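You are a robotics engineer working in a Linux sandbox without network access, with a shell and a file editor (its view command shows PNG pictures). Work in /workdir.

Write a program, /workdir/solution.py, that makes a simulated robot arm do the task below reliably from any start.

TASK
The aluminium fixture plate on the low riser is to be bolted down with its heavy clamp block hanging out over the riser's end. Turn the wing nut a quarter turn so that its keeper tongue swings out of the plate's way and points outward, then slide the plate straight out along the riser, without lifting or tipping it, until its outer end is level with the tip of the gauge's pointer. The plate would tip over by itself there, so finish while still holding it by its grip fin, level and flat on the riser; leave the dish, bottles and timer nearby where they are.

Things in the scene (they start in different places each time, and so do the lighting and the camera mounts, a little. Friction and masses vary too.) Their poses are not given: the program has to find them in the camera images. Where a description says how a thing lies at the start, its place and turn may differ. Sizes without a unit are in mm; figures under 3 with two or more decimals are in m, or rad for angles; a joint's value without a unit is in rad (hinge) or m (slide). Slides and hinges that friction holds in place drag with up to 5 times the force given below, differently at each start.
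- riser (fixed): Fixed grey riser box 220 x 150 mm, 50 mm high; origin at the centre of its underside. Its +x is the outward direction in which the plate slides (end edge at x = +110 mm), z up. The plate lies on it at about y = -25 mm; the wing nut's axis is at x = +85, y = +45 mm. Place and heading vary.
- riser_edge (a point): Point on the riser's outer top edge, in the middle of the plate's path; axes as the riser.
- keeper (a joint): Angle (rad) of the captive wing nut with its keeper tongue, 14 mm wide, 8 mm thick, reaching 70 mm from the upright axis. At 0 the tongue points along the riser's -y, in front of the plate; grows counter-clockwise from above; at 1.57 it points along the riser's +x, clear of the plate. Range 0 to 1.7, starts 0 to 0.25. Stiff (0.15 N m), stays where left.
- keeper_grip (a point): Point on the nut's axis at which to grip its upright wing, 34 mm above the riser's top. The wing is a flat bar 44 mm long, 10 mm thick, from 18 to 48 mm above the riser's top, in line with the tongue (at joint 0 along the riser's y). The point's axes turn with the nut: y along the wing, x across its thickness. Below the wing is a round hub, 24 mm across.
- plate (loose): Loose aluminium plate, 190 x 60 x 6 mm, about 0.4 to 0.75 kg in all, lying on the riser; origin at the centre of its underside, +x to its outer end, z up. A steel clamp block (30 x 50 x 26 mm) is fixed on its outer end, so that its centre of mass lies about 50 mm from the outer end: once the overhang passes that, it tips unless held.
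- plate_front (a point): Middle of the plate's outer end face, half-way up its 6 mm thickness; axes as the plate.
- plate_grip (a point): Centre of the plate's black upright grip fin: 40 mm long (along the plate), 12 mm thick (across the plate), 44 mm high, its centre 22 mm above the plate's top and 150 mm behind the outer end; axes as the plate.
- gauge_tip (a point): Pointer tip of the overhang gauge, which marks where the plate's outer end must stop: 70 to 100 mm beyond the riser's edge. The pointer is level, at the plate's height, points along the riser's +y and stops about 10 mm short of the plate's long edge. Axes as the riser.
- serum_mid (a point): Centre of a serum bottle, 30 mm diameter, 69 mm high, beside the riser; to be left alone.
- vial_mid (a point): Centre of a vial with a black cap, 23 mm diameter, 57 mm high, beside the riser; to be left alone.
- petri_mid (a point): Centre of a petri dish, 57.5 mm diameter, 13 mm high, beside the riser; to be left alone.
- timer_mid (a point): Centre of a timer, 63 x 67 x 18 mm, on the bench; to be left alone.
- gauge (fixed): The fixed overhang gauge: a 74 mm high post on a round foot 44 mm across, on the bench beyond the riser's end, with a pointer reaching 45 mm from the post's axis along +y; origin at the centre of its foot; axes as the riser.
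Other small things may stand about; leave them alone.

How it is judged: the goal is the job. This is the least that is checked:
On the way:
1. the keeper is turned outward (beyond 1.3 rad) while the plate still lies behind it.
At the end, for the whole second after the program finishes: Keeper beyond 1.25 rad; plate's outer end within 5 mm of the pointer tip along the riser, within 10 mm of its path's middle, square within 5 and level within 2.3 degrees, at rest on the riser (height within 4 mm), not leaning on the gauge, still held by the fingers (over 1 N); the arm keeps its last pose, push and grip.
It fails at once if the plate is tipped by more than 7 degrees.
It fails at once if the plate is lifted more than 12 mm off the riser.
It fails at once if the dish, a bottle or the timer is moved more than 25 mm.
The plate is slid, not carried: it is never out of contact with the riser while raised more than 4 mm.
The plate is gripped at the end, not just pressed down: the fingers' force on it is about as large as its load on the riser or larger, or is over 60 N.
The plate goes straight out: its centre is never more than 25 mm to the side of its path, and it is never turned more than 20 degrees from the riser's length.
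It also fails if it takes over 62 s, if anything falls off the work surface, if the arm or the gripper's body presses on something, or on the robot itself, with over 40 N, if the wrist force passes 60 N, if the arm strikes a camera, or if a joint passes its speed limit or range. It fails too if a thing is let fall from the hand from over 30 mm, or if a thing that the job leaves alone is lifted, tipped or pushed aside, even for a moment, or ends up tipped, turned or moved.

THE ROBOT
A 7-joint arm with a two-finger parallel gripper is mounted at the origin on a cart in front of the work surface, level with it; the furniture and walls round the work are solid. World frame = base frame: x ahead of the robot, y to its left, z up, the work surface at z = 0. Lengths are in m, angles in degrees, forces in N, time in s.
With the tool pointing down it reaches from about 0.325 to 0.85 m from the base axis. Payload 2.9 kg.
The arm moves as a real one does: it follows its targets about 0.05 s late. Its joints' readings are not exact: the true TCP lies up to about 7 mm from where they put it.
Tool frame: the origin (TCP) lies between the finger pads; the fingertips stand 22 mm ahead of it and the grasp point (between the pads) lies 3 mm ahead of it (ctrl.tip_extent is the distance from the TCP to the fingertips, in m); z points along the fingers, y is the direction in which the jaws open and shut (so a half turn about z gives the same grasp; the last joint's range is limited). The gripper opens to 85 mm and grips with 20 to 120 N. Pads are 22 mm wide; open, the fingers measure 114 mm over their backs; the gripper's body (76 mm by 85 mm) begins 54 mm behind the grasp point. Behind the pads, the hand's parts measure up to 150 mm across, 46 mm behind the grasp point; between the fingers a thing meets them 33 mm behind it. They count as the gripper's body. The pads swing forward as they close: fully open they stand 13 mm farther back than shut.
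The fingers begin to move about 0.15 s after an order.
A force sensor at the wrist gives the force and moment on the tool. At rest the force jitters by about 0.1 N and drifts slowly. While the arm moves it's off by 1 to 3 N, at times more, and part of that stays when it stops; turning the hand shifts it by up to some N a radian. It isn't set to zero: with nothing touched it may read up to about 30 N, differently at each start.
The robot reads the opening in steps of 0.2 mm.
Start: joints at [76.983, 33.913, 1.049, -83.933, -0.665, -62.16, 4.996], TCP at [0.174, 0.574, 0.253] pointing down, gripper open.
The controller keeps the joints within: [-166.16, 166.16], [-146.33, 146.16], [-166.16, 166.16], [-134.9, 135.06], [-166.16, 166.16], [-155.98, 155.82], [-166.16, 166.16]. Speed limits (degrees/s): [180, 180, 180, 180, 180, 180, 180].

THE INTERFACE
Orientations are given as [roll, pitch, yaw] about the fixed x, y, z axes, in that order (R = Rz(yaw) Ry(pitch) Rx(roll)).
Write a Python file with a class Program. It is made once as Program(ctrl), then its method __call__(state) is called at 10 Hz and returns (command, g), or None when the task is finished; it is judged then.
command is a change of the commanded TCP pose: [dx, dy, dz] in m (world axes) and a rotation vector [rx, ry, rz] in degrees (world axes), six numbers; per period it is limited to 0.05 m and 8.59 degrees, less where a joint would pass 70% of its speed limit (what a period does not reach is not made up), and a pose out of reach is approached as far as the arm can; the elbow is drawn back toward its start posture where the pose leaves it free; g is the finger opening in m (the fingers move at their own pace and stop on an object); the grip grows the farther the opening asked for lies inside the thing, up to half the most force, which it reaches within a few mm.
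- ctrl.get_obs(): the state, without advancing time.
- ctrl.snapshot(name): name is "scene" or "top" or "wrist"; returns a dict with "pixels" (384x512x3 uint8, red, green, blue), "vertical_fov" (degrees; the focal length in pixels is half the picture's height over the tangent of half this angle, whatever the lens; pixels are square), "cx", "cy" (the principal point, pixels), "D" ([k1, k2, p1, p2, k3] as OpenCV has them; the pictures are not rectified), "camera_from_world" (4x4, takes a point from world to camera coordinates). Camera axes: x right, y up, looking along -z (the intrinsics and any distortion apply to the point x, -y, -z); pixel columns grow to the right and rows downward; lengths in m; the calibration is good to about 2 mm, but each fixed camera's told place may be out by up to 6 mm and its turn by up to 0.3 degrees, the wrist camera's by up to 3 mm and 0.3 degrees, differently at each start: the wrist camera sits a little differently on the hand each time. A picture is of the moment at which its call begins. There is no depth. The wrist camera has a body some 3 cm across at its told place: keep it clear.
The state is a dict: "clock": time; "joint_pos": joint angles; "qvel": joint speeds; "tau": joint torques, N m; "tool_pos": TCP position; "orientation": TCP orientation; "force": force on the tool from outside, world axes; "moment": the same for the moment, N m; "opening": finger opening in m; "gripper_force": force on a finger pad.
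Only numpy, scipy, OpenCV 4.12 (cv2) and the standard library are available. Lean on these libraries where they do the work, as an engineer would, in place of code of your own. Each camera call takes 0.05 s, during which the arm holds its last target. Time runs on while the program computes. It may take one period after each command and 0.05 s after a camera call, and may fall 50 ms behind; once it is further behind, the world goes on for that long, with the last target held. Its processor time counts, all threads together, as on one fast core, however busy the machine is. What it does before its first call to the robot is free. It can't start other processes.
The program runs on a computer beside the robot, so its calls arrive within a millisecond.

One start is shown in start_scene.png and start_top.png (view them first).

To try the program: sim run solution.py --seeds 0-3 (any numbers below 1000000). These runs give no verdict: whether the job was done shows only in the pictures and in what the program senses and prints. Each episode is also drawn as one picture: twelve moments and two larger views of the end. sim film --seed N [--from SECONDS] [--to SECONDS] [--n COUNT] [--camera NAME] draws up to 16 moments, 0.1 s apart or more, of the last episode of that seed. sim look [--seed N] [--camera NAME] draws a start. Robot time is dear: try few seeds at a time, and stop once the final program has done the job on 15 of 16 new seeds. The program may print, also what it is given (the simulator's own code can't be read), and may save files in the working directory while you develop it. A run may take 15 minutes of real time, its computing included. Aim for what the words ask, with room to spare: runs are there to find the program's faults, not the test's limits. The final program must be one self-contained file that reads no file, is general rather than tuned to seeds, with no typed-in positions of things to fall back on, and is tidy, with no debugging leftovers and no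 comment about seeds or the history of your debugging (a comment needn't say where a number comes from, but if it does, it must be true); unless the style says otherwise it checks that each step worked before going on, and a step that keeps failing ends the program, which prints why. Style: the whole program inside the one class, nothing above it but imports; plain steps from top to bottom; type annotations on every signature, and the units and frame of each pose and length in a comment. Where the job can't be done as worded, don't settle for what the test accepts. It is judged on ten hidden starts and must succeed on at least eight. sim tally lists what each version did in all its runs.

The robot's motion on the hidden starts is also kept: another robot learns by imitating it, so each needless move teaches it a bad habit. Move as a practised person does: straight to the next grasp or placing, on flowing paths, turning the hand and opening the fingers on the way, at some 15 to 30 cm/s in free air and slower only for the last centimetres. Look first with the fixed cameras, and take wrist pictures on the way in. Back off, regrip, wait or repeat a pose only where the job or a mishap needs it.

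View /workdir/start_scene.png

View /workdir/start_top.png

```bash
cd /workdir; ls -la; sim --help; sim run --help; sim look --help; sim film --help; nproc; python3 -V; python3 -c "import matplotlib, PIL"
```

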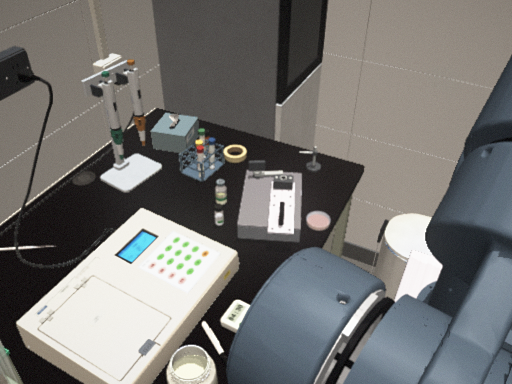

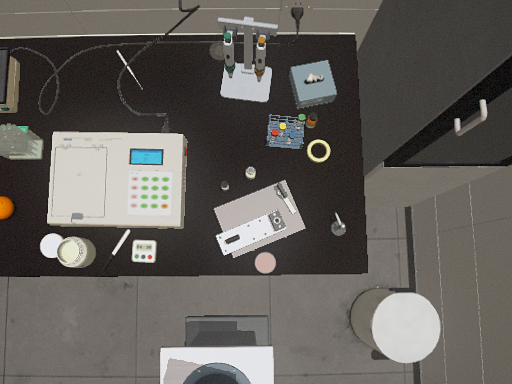

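```text
total 672
drwxr-xr-x  3 agent agent   4096 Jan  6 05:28 .
drwxr-xr-x 23 root  root    4096 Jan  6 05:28 ..
drwxr-xr-x  2 agent agent   4096 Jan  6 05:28 pics
-rw-r--r--  1 agent agent 335916 Jan  1  1970 start_scene.png
-rw-r--r--  1 agent agent 331992 Jan  1  1970 start_top.png
usage: sim [-h] {run,look,film,tally} ...

positional arguments:
  {run,look,film,tally}

options:
  -h, --help            show this help message and exit
usage: sim run [-h] [--seeds SEEDS] [--film] program

positional arguments:
  program

options:
  -h, --help     show this help message and exit
  --seeds SEEDS
  --film
usage: sim look [-h] [--seed SEED] [--camera CAMERA]

options:
  -h, --help       show this help message and exit
  --seed SEED
  --camera CAMERA
usage: sim film [-h] [--seed SEED] [--from START] [--to STOP] [--n N]
                [--camera CAMERA]

options:
  -h, --help       show this help message and exit
  --seed SEED
  --from START
  --to STOP
  --n N
  --camera CAMERA
4
Python 3.13.15
Traceback (most recent call last):
  File "<string>", line 1, in <module>
    import matplotlib, PIL
ModuleNotFoundError: No module named 'matplotlib'
```

```bash
cd /workdir; mkdir -p dev data; cat > dev/grab.py <<'E'
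import numpy as np, pickle, os
class Program:
    def __init__(self, ctrl):
        self.c=ctrl
    def __call__(self, s):
        d={n:self.c.snapshot(n) for n in ("top","scene","wrist")}
        d['state']=s
        k=len([f for f in os.listdir('/workdir/data') if f.startswith('g')])
        pickle.dump(d,open(f'/workdir/data/g{k:03d}.pkl','wb'))
        if k==0:
            print(s, self.c.tip_extent, dir(self.c))
            for n in ("top","scene","wrist"): print(n,{a:b for a,b in d[n].items() if a!='pixels'})
        return None
E
time sim run dev/grab.py --seeds 0-0; ls data pics; sim look --seed 1; sim tally
```

```text
seed 0: ran (1.45 s)
  peaks (forces smoothed over 0.04 s; joint_speed as a share of its limit): {'wrist_N': 0.66, 'joint_speed': 0.0}
  printed:
    {'clock': 0.0, 'joint_pos': array([ 76.97928293,  34.49799046,   1.14476704, -84.31147151,
            -0.60041283, -62.16005033,   4.99633583]), 'qvel': array([-5.96382145e-01, -1.79778525e-01, -4.99740518e-01,  1.50609635e-01,
           -1.24449690e-01,  5.61647612e-02,  4.25017299e-04]), 'tau': array([-3.63312535e-03, -8.16464642e+01, -6.91078908e+00,  2.25711463e+01,
           -1.75391814e+00, -3.62588043e-02,  3.73561496e-03]), 'tool_pos': array([0.17158198, 0.57022099, 0.24480509]), 'orientation': array([-179.9620597 ,    0.96921547,   73.21635658]), 'force': array([  3.93835838,   7.64146366, -12.80404024]), 'moment': array([ 0.1963329 , -0.24375999, -0.08619397]), 'gripper_force': 0.0, 'opening': 0.08536} 0.022 ['PlanningError', '__class__', '__delattr__', '__dict__', '__dir__', '__doc__', '__eq__', '__format__', '__ge__', '__getattribute__', '__getstate__', '__gt__', '__hash__', '__init__', '__init_subclass__', '__le__', '__lt__', '__module__', '__ne__', '__new__', '__reduce__', '__reduce_ex__', '__repr__', '__setattr__', '__sizeof__', '__str__', '__subclasshook__', '__weakref__', 'get_obs', 'snapshot', 'tip_extent']
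    top {'vertical_fov': 44.213619874595445, 'cx': 253.3777591198595, 'cy': 192.3764252225288, 'D': array([-0.07637798,  0.        ,  0.        ,  0.        ,  0.        ]), 'camera_from_world': array([[ 0.00263695, -0.99999447,  0.00202399, -0.07568157],
           [ 0.99052534,  0.00288987,  0.13729969, -0.56881461],
           [-0.13730478,  0.00164276,  0.99052748, -1.31495707],
           [ 0.        ,  0.        ,  0.        ,  1.        ]])}
    scene {'vertical_fov': 43.653195004692826, 'cx': 254.15788599659024, 'cy': 192.98266428055976, 'D': array([-0.07244229,  0.        ,  0.        ,  0.        ,  0.        ]), 'camera_from_world': array([[-0.91861109, -0.39469341, -0.01925547,  0.44673717],
           [ 0.23559913, -0.58615268,  0.77518906, -0.24315164],
           [-0.31724866,  0.7075607 ,  0.63143578, -0.99349809],
           [ 0.        ,  0.        ,  0.        ,  1.        ]])}
    wrist {'vertical_fov': 55.91533036847336, 'cx': 268.97340016917246, 'cy': 192.583652880035, 'D': array([-0.10978177,  0.        ,  0.        ,  0.        ,  0.        ]), 'camera_from_world': array([[ 0.9573279 , -0.28899892, -0.00171002,  0.01903663],
           [ 0.27342785,  0.90763229, -0.31849779, -0.52364854],
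           [ 0.09359758,  0.30443926,  0.94792206, -0.5606028 ],
           [ 0.        ,  0.        ,  0.        ,  1.        ]])}
1 run
data:
g000.pkl

pics:
picture: /workdir/pics/look_1.png
version 1, dev/grab.py: 1 runs, on seeds 0; peak wrist force 1 N, highest fall 0 mm, largest shift of a thing to be left alone 0 mm
The program as it stands hasn't run.

real	0m5.102s
user	0m0.027s
sys	0m0.004s
```

```bash
cd /workdir; sim run dev/grab.py --seeds 1-11 | tail -4; cat > dev/mos.py <<'E'
import pickle,glob,cv2,numpy as np
D=[pickle.load(open(f,'rb')) for f in sorted(glob.glob('data/g*.pkl'))]
for n in ('top','scene','wrist'):
    ims=[d[n]['pixels'][...,::-1] for d in D]
    cv2.imwrite(f'pics/m_{n}.png',np.vstack([np.hstack(ims[i:i+3]) for i in range(0,12,3)]))
for d in D:
    print(d['state']['tool_pos'].round(3),d['state']['orientation'].round(1),*[np.linalg.inv(d[n]['camera_from_world'])[:3,3].round(3) for n in ('top','scene','wrist')])
E
python3 dev/mos.py
```

View /workdir/pics/m_top.png

View /workdir/pics/m_scene.png

View /workdir/pics/m_wrist.png

```text
  peaks (forces smoothed over 0.04 s; joint_speed as a share of its limit): {'wrist_N': 0.66, 'joint_speed': 0.0}
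seed 11: ran (1.45 s)
  peaks (forces smoothed over 0.04 s; joint_speed as a share of its limit): {'wrist_N': 0.66, 'joint_speed': 0.0}
11 run
[0.172 0.57  0.245] [-180.     1.    73.2] [ 0.383 -0.072  1.381] [0.152 0.737 0.824] [0.177 0.651 0.365]
[0.172 0.57  0.245] [-180.     1.    73.2] [ 0.383 -0.083  1.376] [0.169 0.755 0.827] [0.177 0.651 0.365]
[0.172 0.57  0.245] [-180.     1.    73.2] [ 0.369 -0.09   1.405] [0.148 0.736 0.833] [0.177 0.651 0.365]
[0.172 0.57  0.245] [-180.     1.    73.2] [ 0.384 -0.091  1.4  ] [0.157 0.748 0.837] [0.177 0.651 0.365]
[0.172 0.57  0.245] [-180.     1.    73.2] [ 0.385 -0.084  1.373] [0.164 0.759 0.849] [0.177 0.651 0.365]
[0.172 0.57  0.245] [-180.     1.    73.2] [ 0.359 -0.084  1.403] [0.159 0.764 0.826] [0.177 0.651 0.365]
[0.172 0.57  0.245] [-180.     1.    73.2] [ 0.367 -0.103  1.404] [0.17  0.765 0.85 ] [0.177 0.651 0.365]
[0.172 0.57  0.245] [-180.     1.    73.2] [ 0.384 -0.074  1.373] [0.139 0.743 0.821] [0.177 0.651 0.365]
[0.172 0.57  0.245] [-180.     1.    73.2] [ 0.358 -0.078  1.395] [0.138 0.756 0.845] [0.177 0.651 0.365]
[0.172 0.57  0.245] [-180.     1.    73.2] [ 0.372 -0.088  1.407] [0.139 0.758 0.823] [0.177 0.651 0.365]
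[0.172 0.57  0.245] [-180.     1.    73.2] [ 0.357 -0.089  1.4  ] [0.149 0.769 0.825] [0.177 0.651 0.365]
[0.172 0.57  0.245] [-180.     1.    73.2] [ 0.36  -0.086  1.374] [0.14  0.76  0.845] [0.177 0.651 0.365]
```

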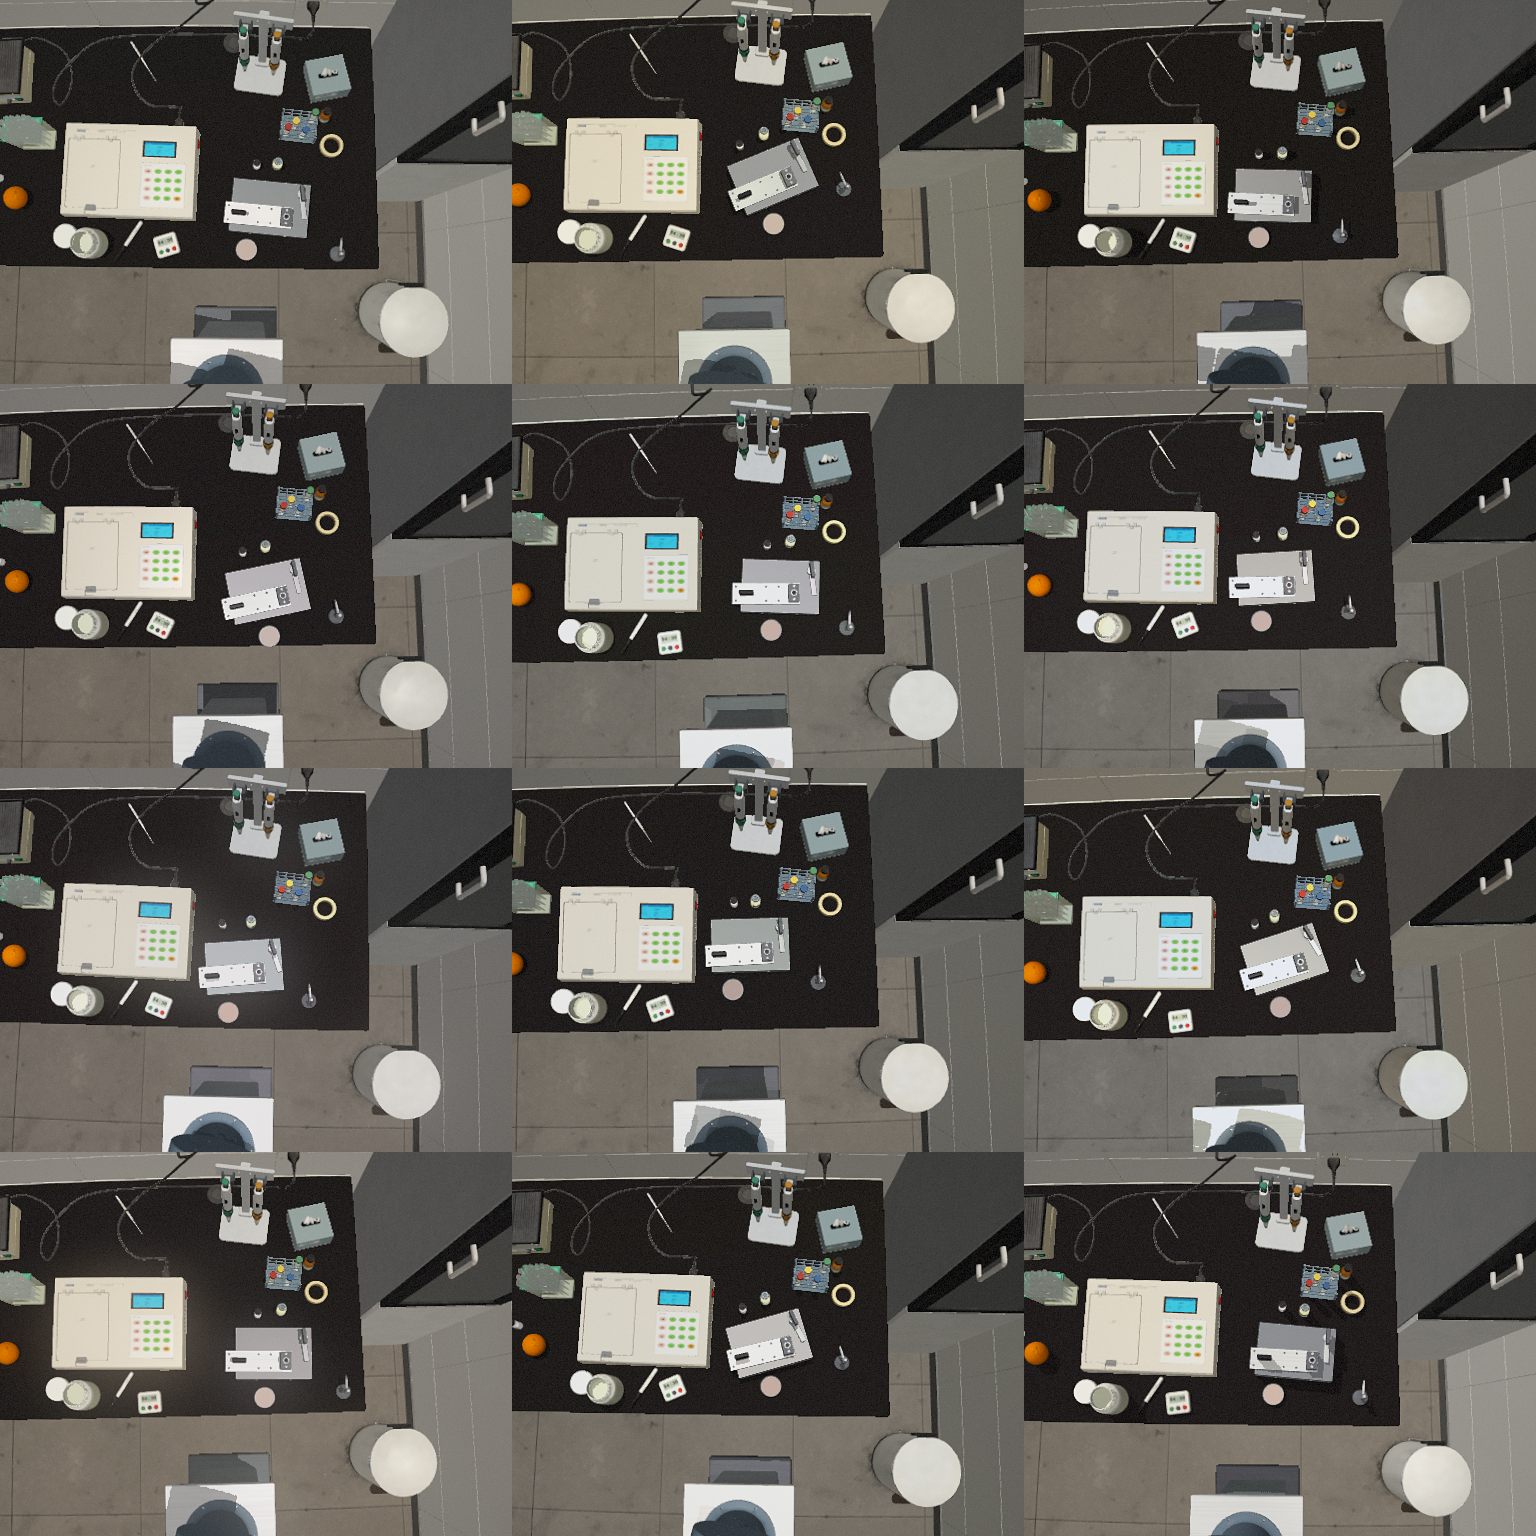

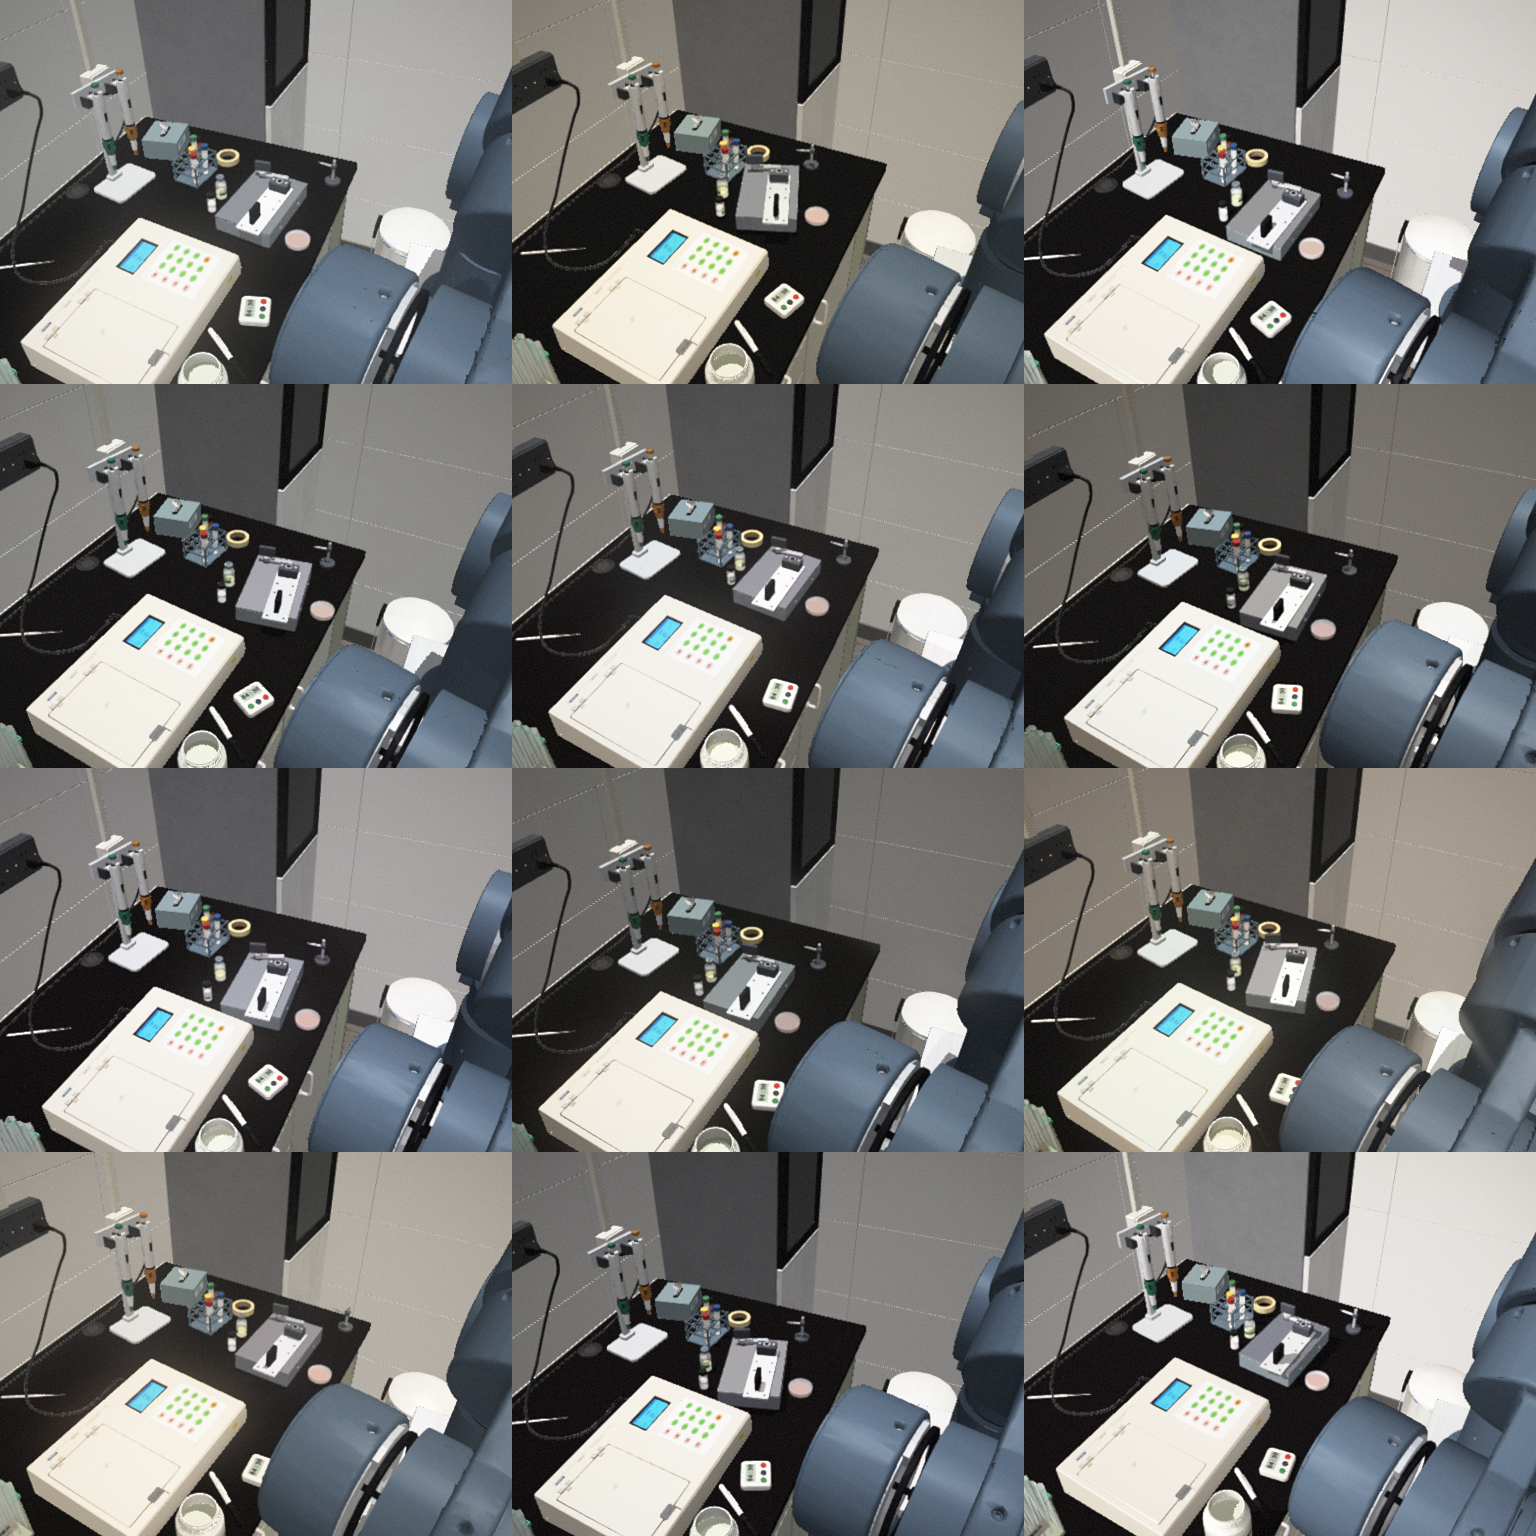

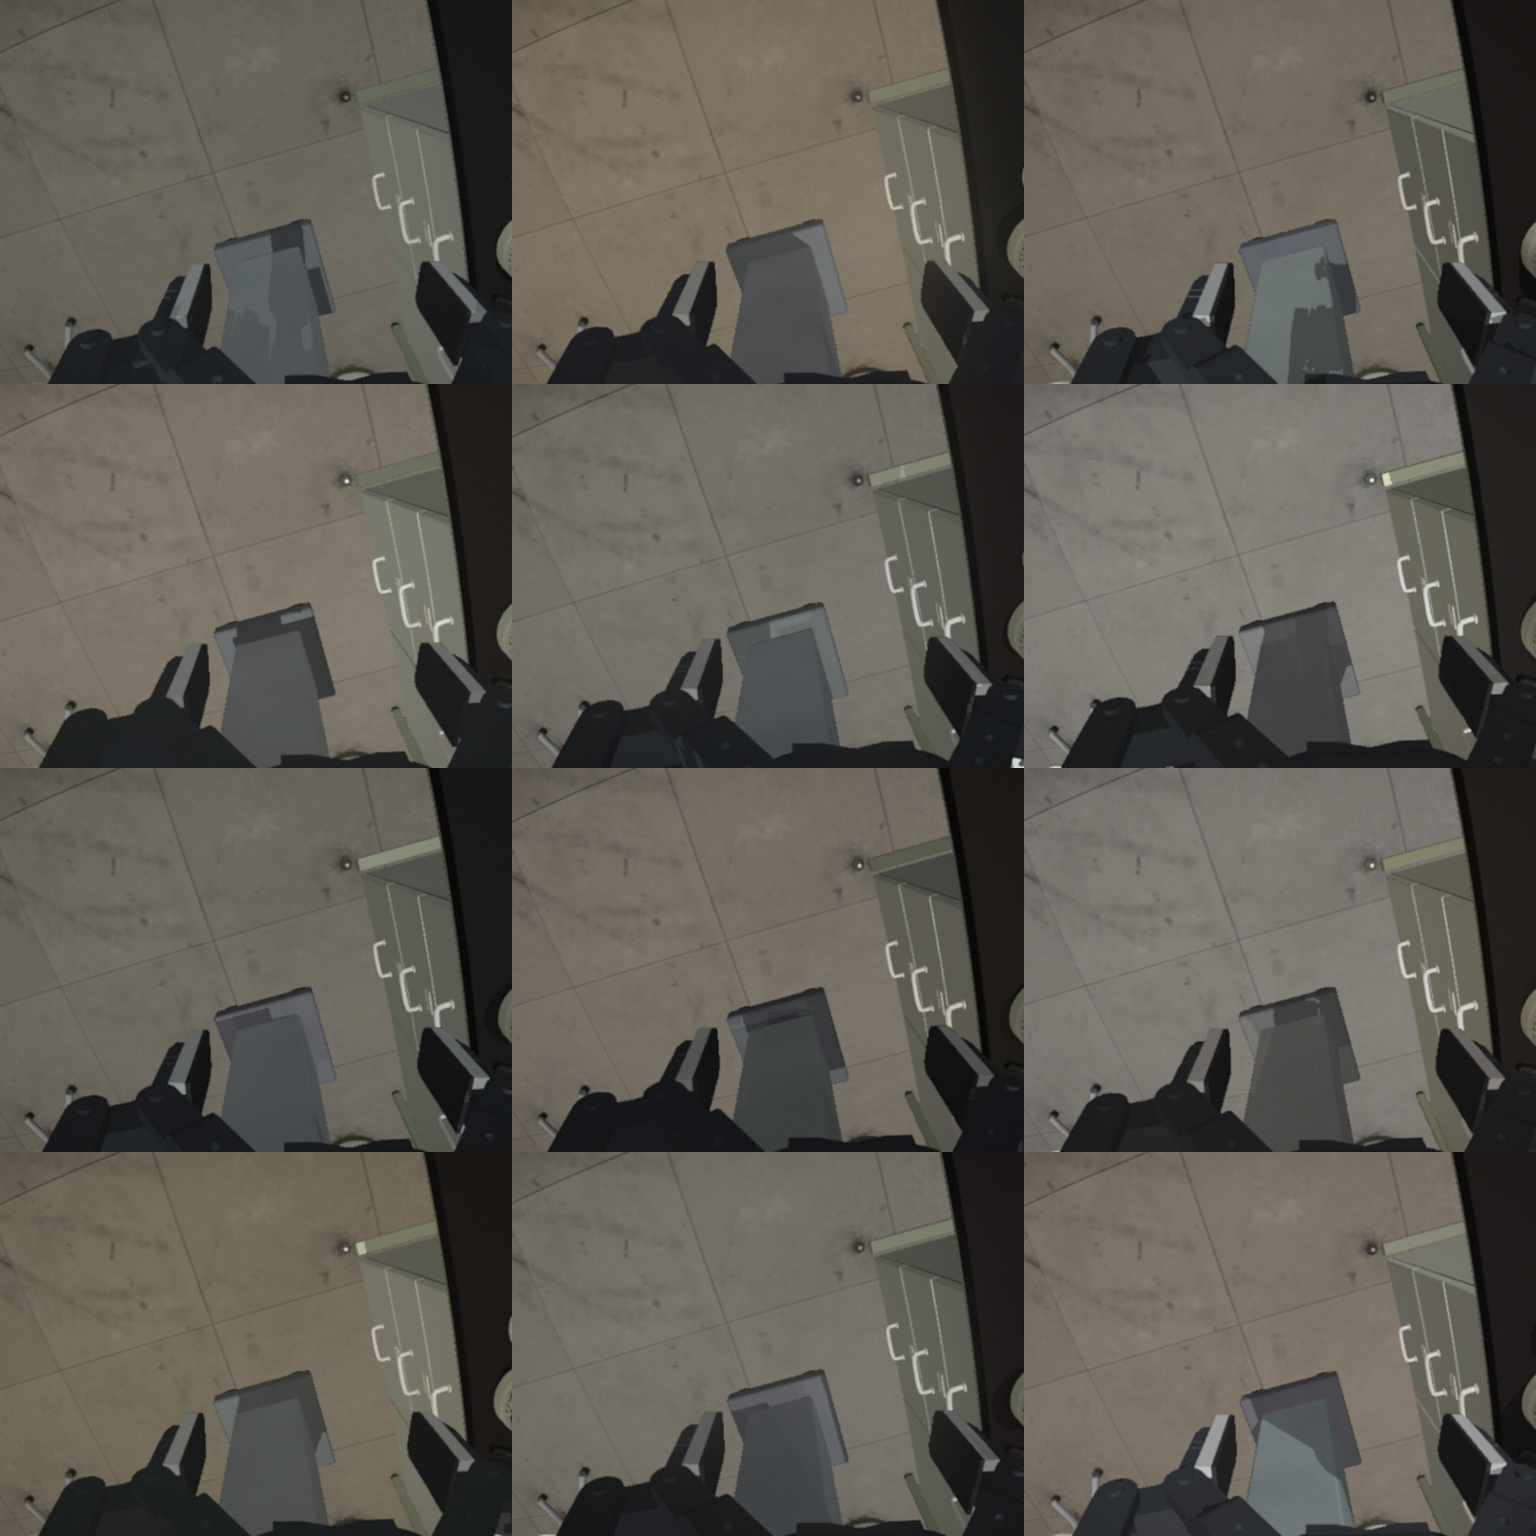

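```bash
cd /workdir; cat > dev/util.py <<'E'
import pickle,glob,cv2,numpy as np
def proj(s,P):
    T=s['camera_from_world'];P=np.asarray(P,float);c=P@T[:3,:3].T+T[:3,3]
    x=c[...,0]/-c[...,2];y=c[...,1]/c[...,2];k=1+s['D'][0]*(x*x+y*y)
    f=192/np.tan(np.radians(s['vertical_fov'])/2)
    return np.stack([s['cx']+f*x*k,s['cy']+f*y*k],-1)
def ortho(s,z,x0,x1,y0,y1,res):
    X,Y=np.meshgrid(np.arange(x1,x0,-res),np.arange(y1,y0,-res),indexing='ij')
    uv=proj(s,np.stack([X,Y,0*X+z],-1)).astype('f4')
    return cv2.remap(s['pixels'],uv[...,0],uv[...,1],cv2.INTER_CUBIC)[...,::-1]
E
cat > dev/o.py <<'E'
from util import *
D=[pickle.load(open(f,'rb')) for f in sorted(glob.glob('data/g*.pkl'))]
ims=[ortho(d['top'],.055,.33,.7,-.42,.06,.0008) for d in D]
cv2.imwrite('pics/o.png',np.vstack([np.hstack(ims[i:i+3]) for i in range(0,12,3)]))
s=D[0]['wrist'];st=D[0]['state']
from scipy.spatial.transform import Rotation as R
T=np.eye(4);T[:3,:3]=R.from_euler('xyz',st['orientation'],degrees=True).as_matrix();T[:3,3]=st['tool_pos']
print((np.linalg.inv(T)@np.linalg.inv(s['camera_from_world'])).round(4))
for d in D: print([ (round(d[n]['vertical_fov'],2),round(d[n]['cx'],1),round(d[n]['cy'],1),d[n]['D'].round(3).tolist()) for n in ('top','wrist')])
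E
python3 dev/o.py
```

View /workdir/pics/o.png

```text
[[-2.000e-04  9.532e-01  3.024e-01  7.740e-02]
 [ 1.000e+00 -1.000e-04  1.100e-03 -1.790e-02]
 [ 1.100e-03  3.024e-01 -9.532e-01 -1.212e-01]
 [ 0.000e+00  0.000e+00  0.000e+00  1.000e+00]]
[(44.21, 253.4, 192.4, [-0.076, 0.0, 0.0, 0.0, 0.0]), (55.92, 269.0, 192.6, [-0.11, 0.0, 0.0, 0.0, 0.0])]
[(44.21, 253.4, 192.4, [-0.076, 0.0, 0.0, 0.0, 0.0]), (55.92, 269.0, 192.6, [-0.11, 0.0, 0.0, 0.0, 0.0])]
[(44.21, 253.4, 192.4, [-0.076, 0.0, 0.0, 0.0, 0.0]), (55.92, 269.0, 192.6, [-0.11, 0.0, 0.0, 0.0, 0.0])]
[(44.21, 253.4, 192.4, [-0.076, 0.0, 0.0, 0.0, 0.0]), (55.92, 269.0, 192.6, [-0.11, 0.0, 0.0, 0.0, 0.0])]
[(44.21, 253.4, 192.4, [-0.076, 0.0, 0.0, 0.0, 0.0]), (55.92, 269.0, 192.6, [-0.11, 0.0, 0.0, 0.0, 0.0])]
[(44.21, 253.4, 192.4, [-0.076, 0.0, 0.0, 0.0, 0.0]), (55.92, 269.0, 192.6, [-0.11, 0.0, 0.0, 0.0, 0.0])]
[(44.21, 253.4, 192.4, [-0.076, 0.0, 0.0, 0.0, 0.0]), (55.92, 269.0, 192.6, [-0.11, 0.0, 0.0, 0.0, 0.0])]
[(44.21, 253.4, 192.4, [-0.076, 0.0, 0.0, 0.0, 0.0]), (55.92, 269.0, 192.6, [-0.11, 0.0, 0.0, 0.0, 0.0])]
[(44.21, 253.4, 192.4, [-0.076, 0.0, 0.0, 0.0, 0.0]), (55.92, 269.0, 192.6, [-0.11, 0.0, 0.0, 0.0, 0.0])]
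[(44.21, 253.4, 192.4, [-0.076, 0.0, 0.0, 0.0, 0.0]), (55.92, 269.0, 192.6, [-0.11, 0.0, 0.0, 0.0, 0.0])]
[(44.21, 253.4, 192.4, [-0.076, 0.0, 0.0, 0.0, 0.0]), (55.92, 269.0, 192.6, [-0.11, 0.0, 0.0, 0.0, 0.0])]
[(44.21, 253.4, 192.4, [-0.076, 0.0, 0.0, 0.0, 0.0]), (55.92, 269.0, 192.6, [-0.11, 0.0, 0.0, 0.0, 0.0])]
```

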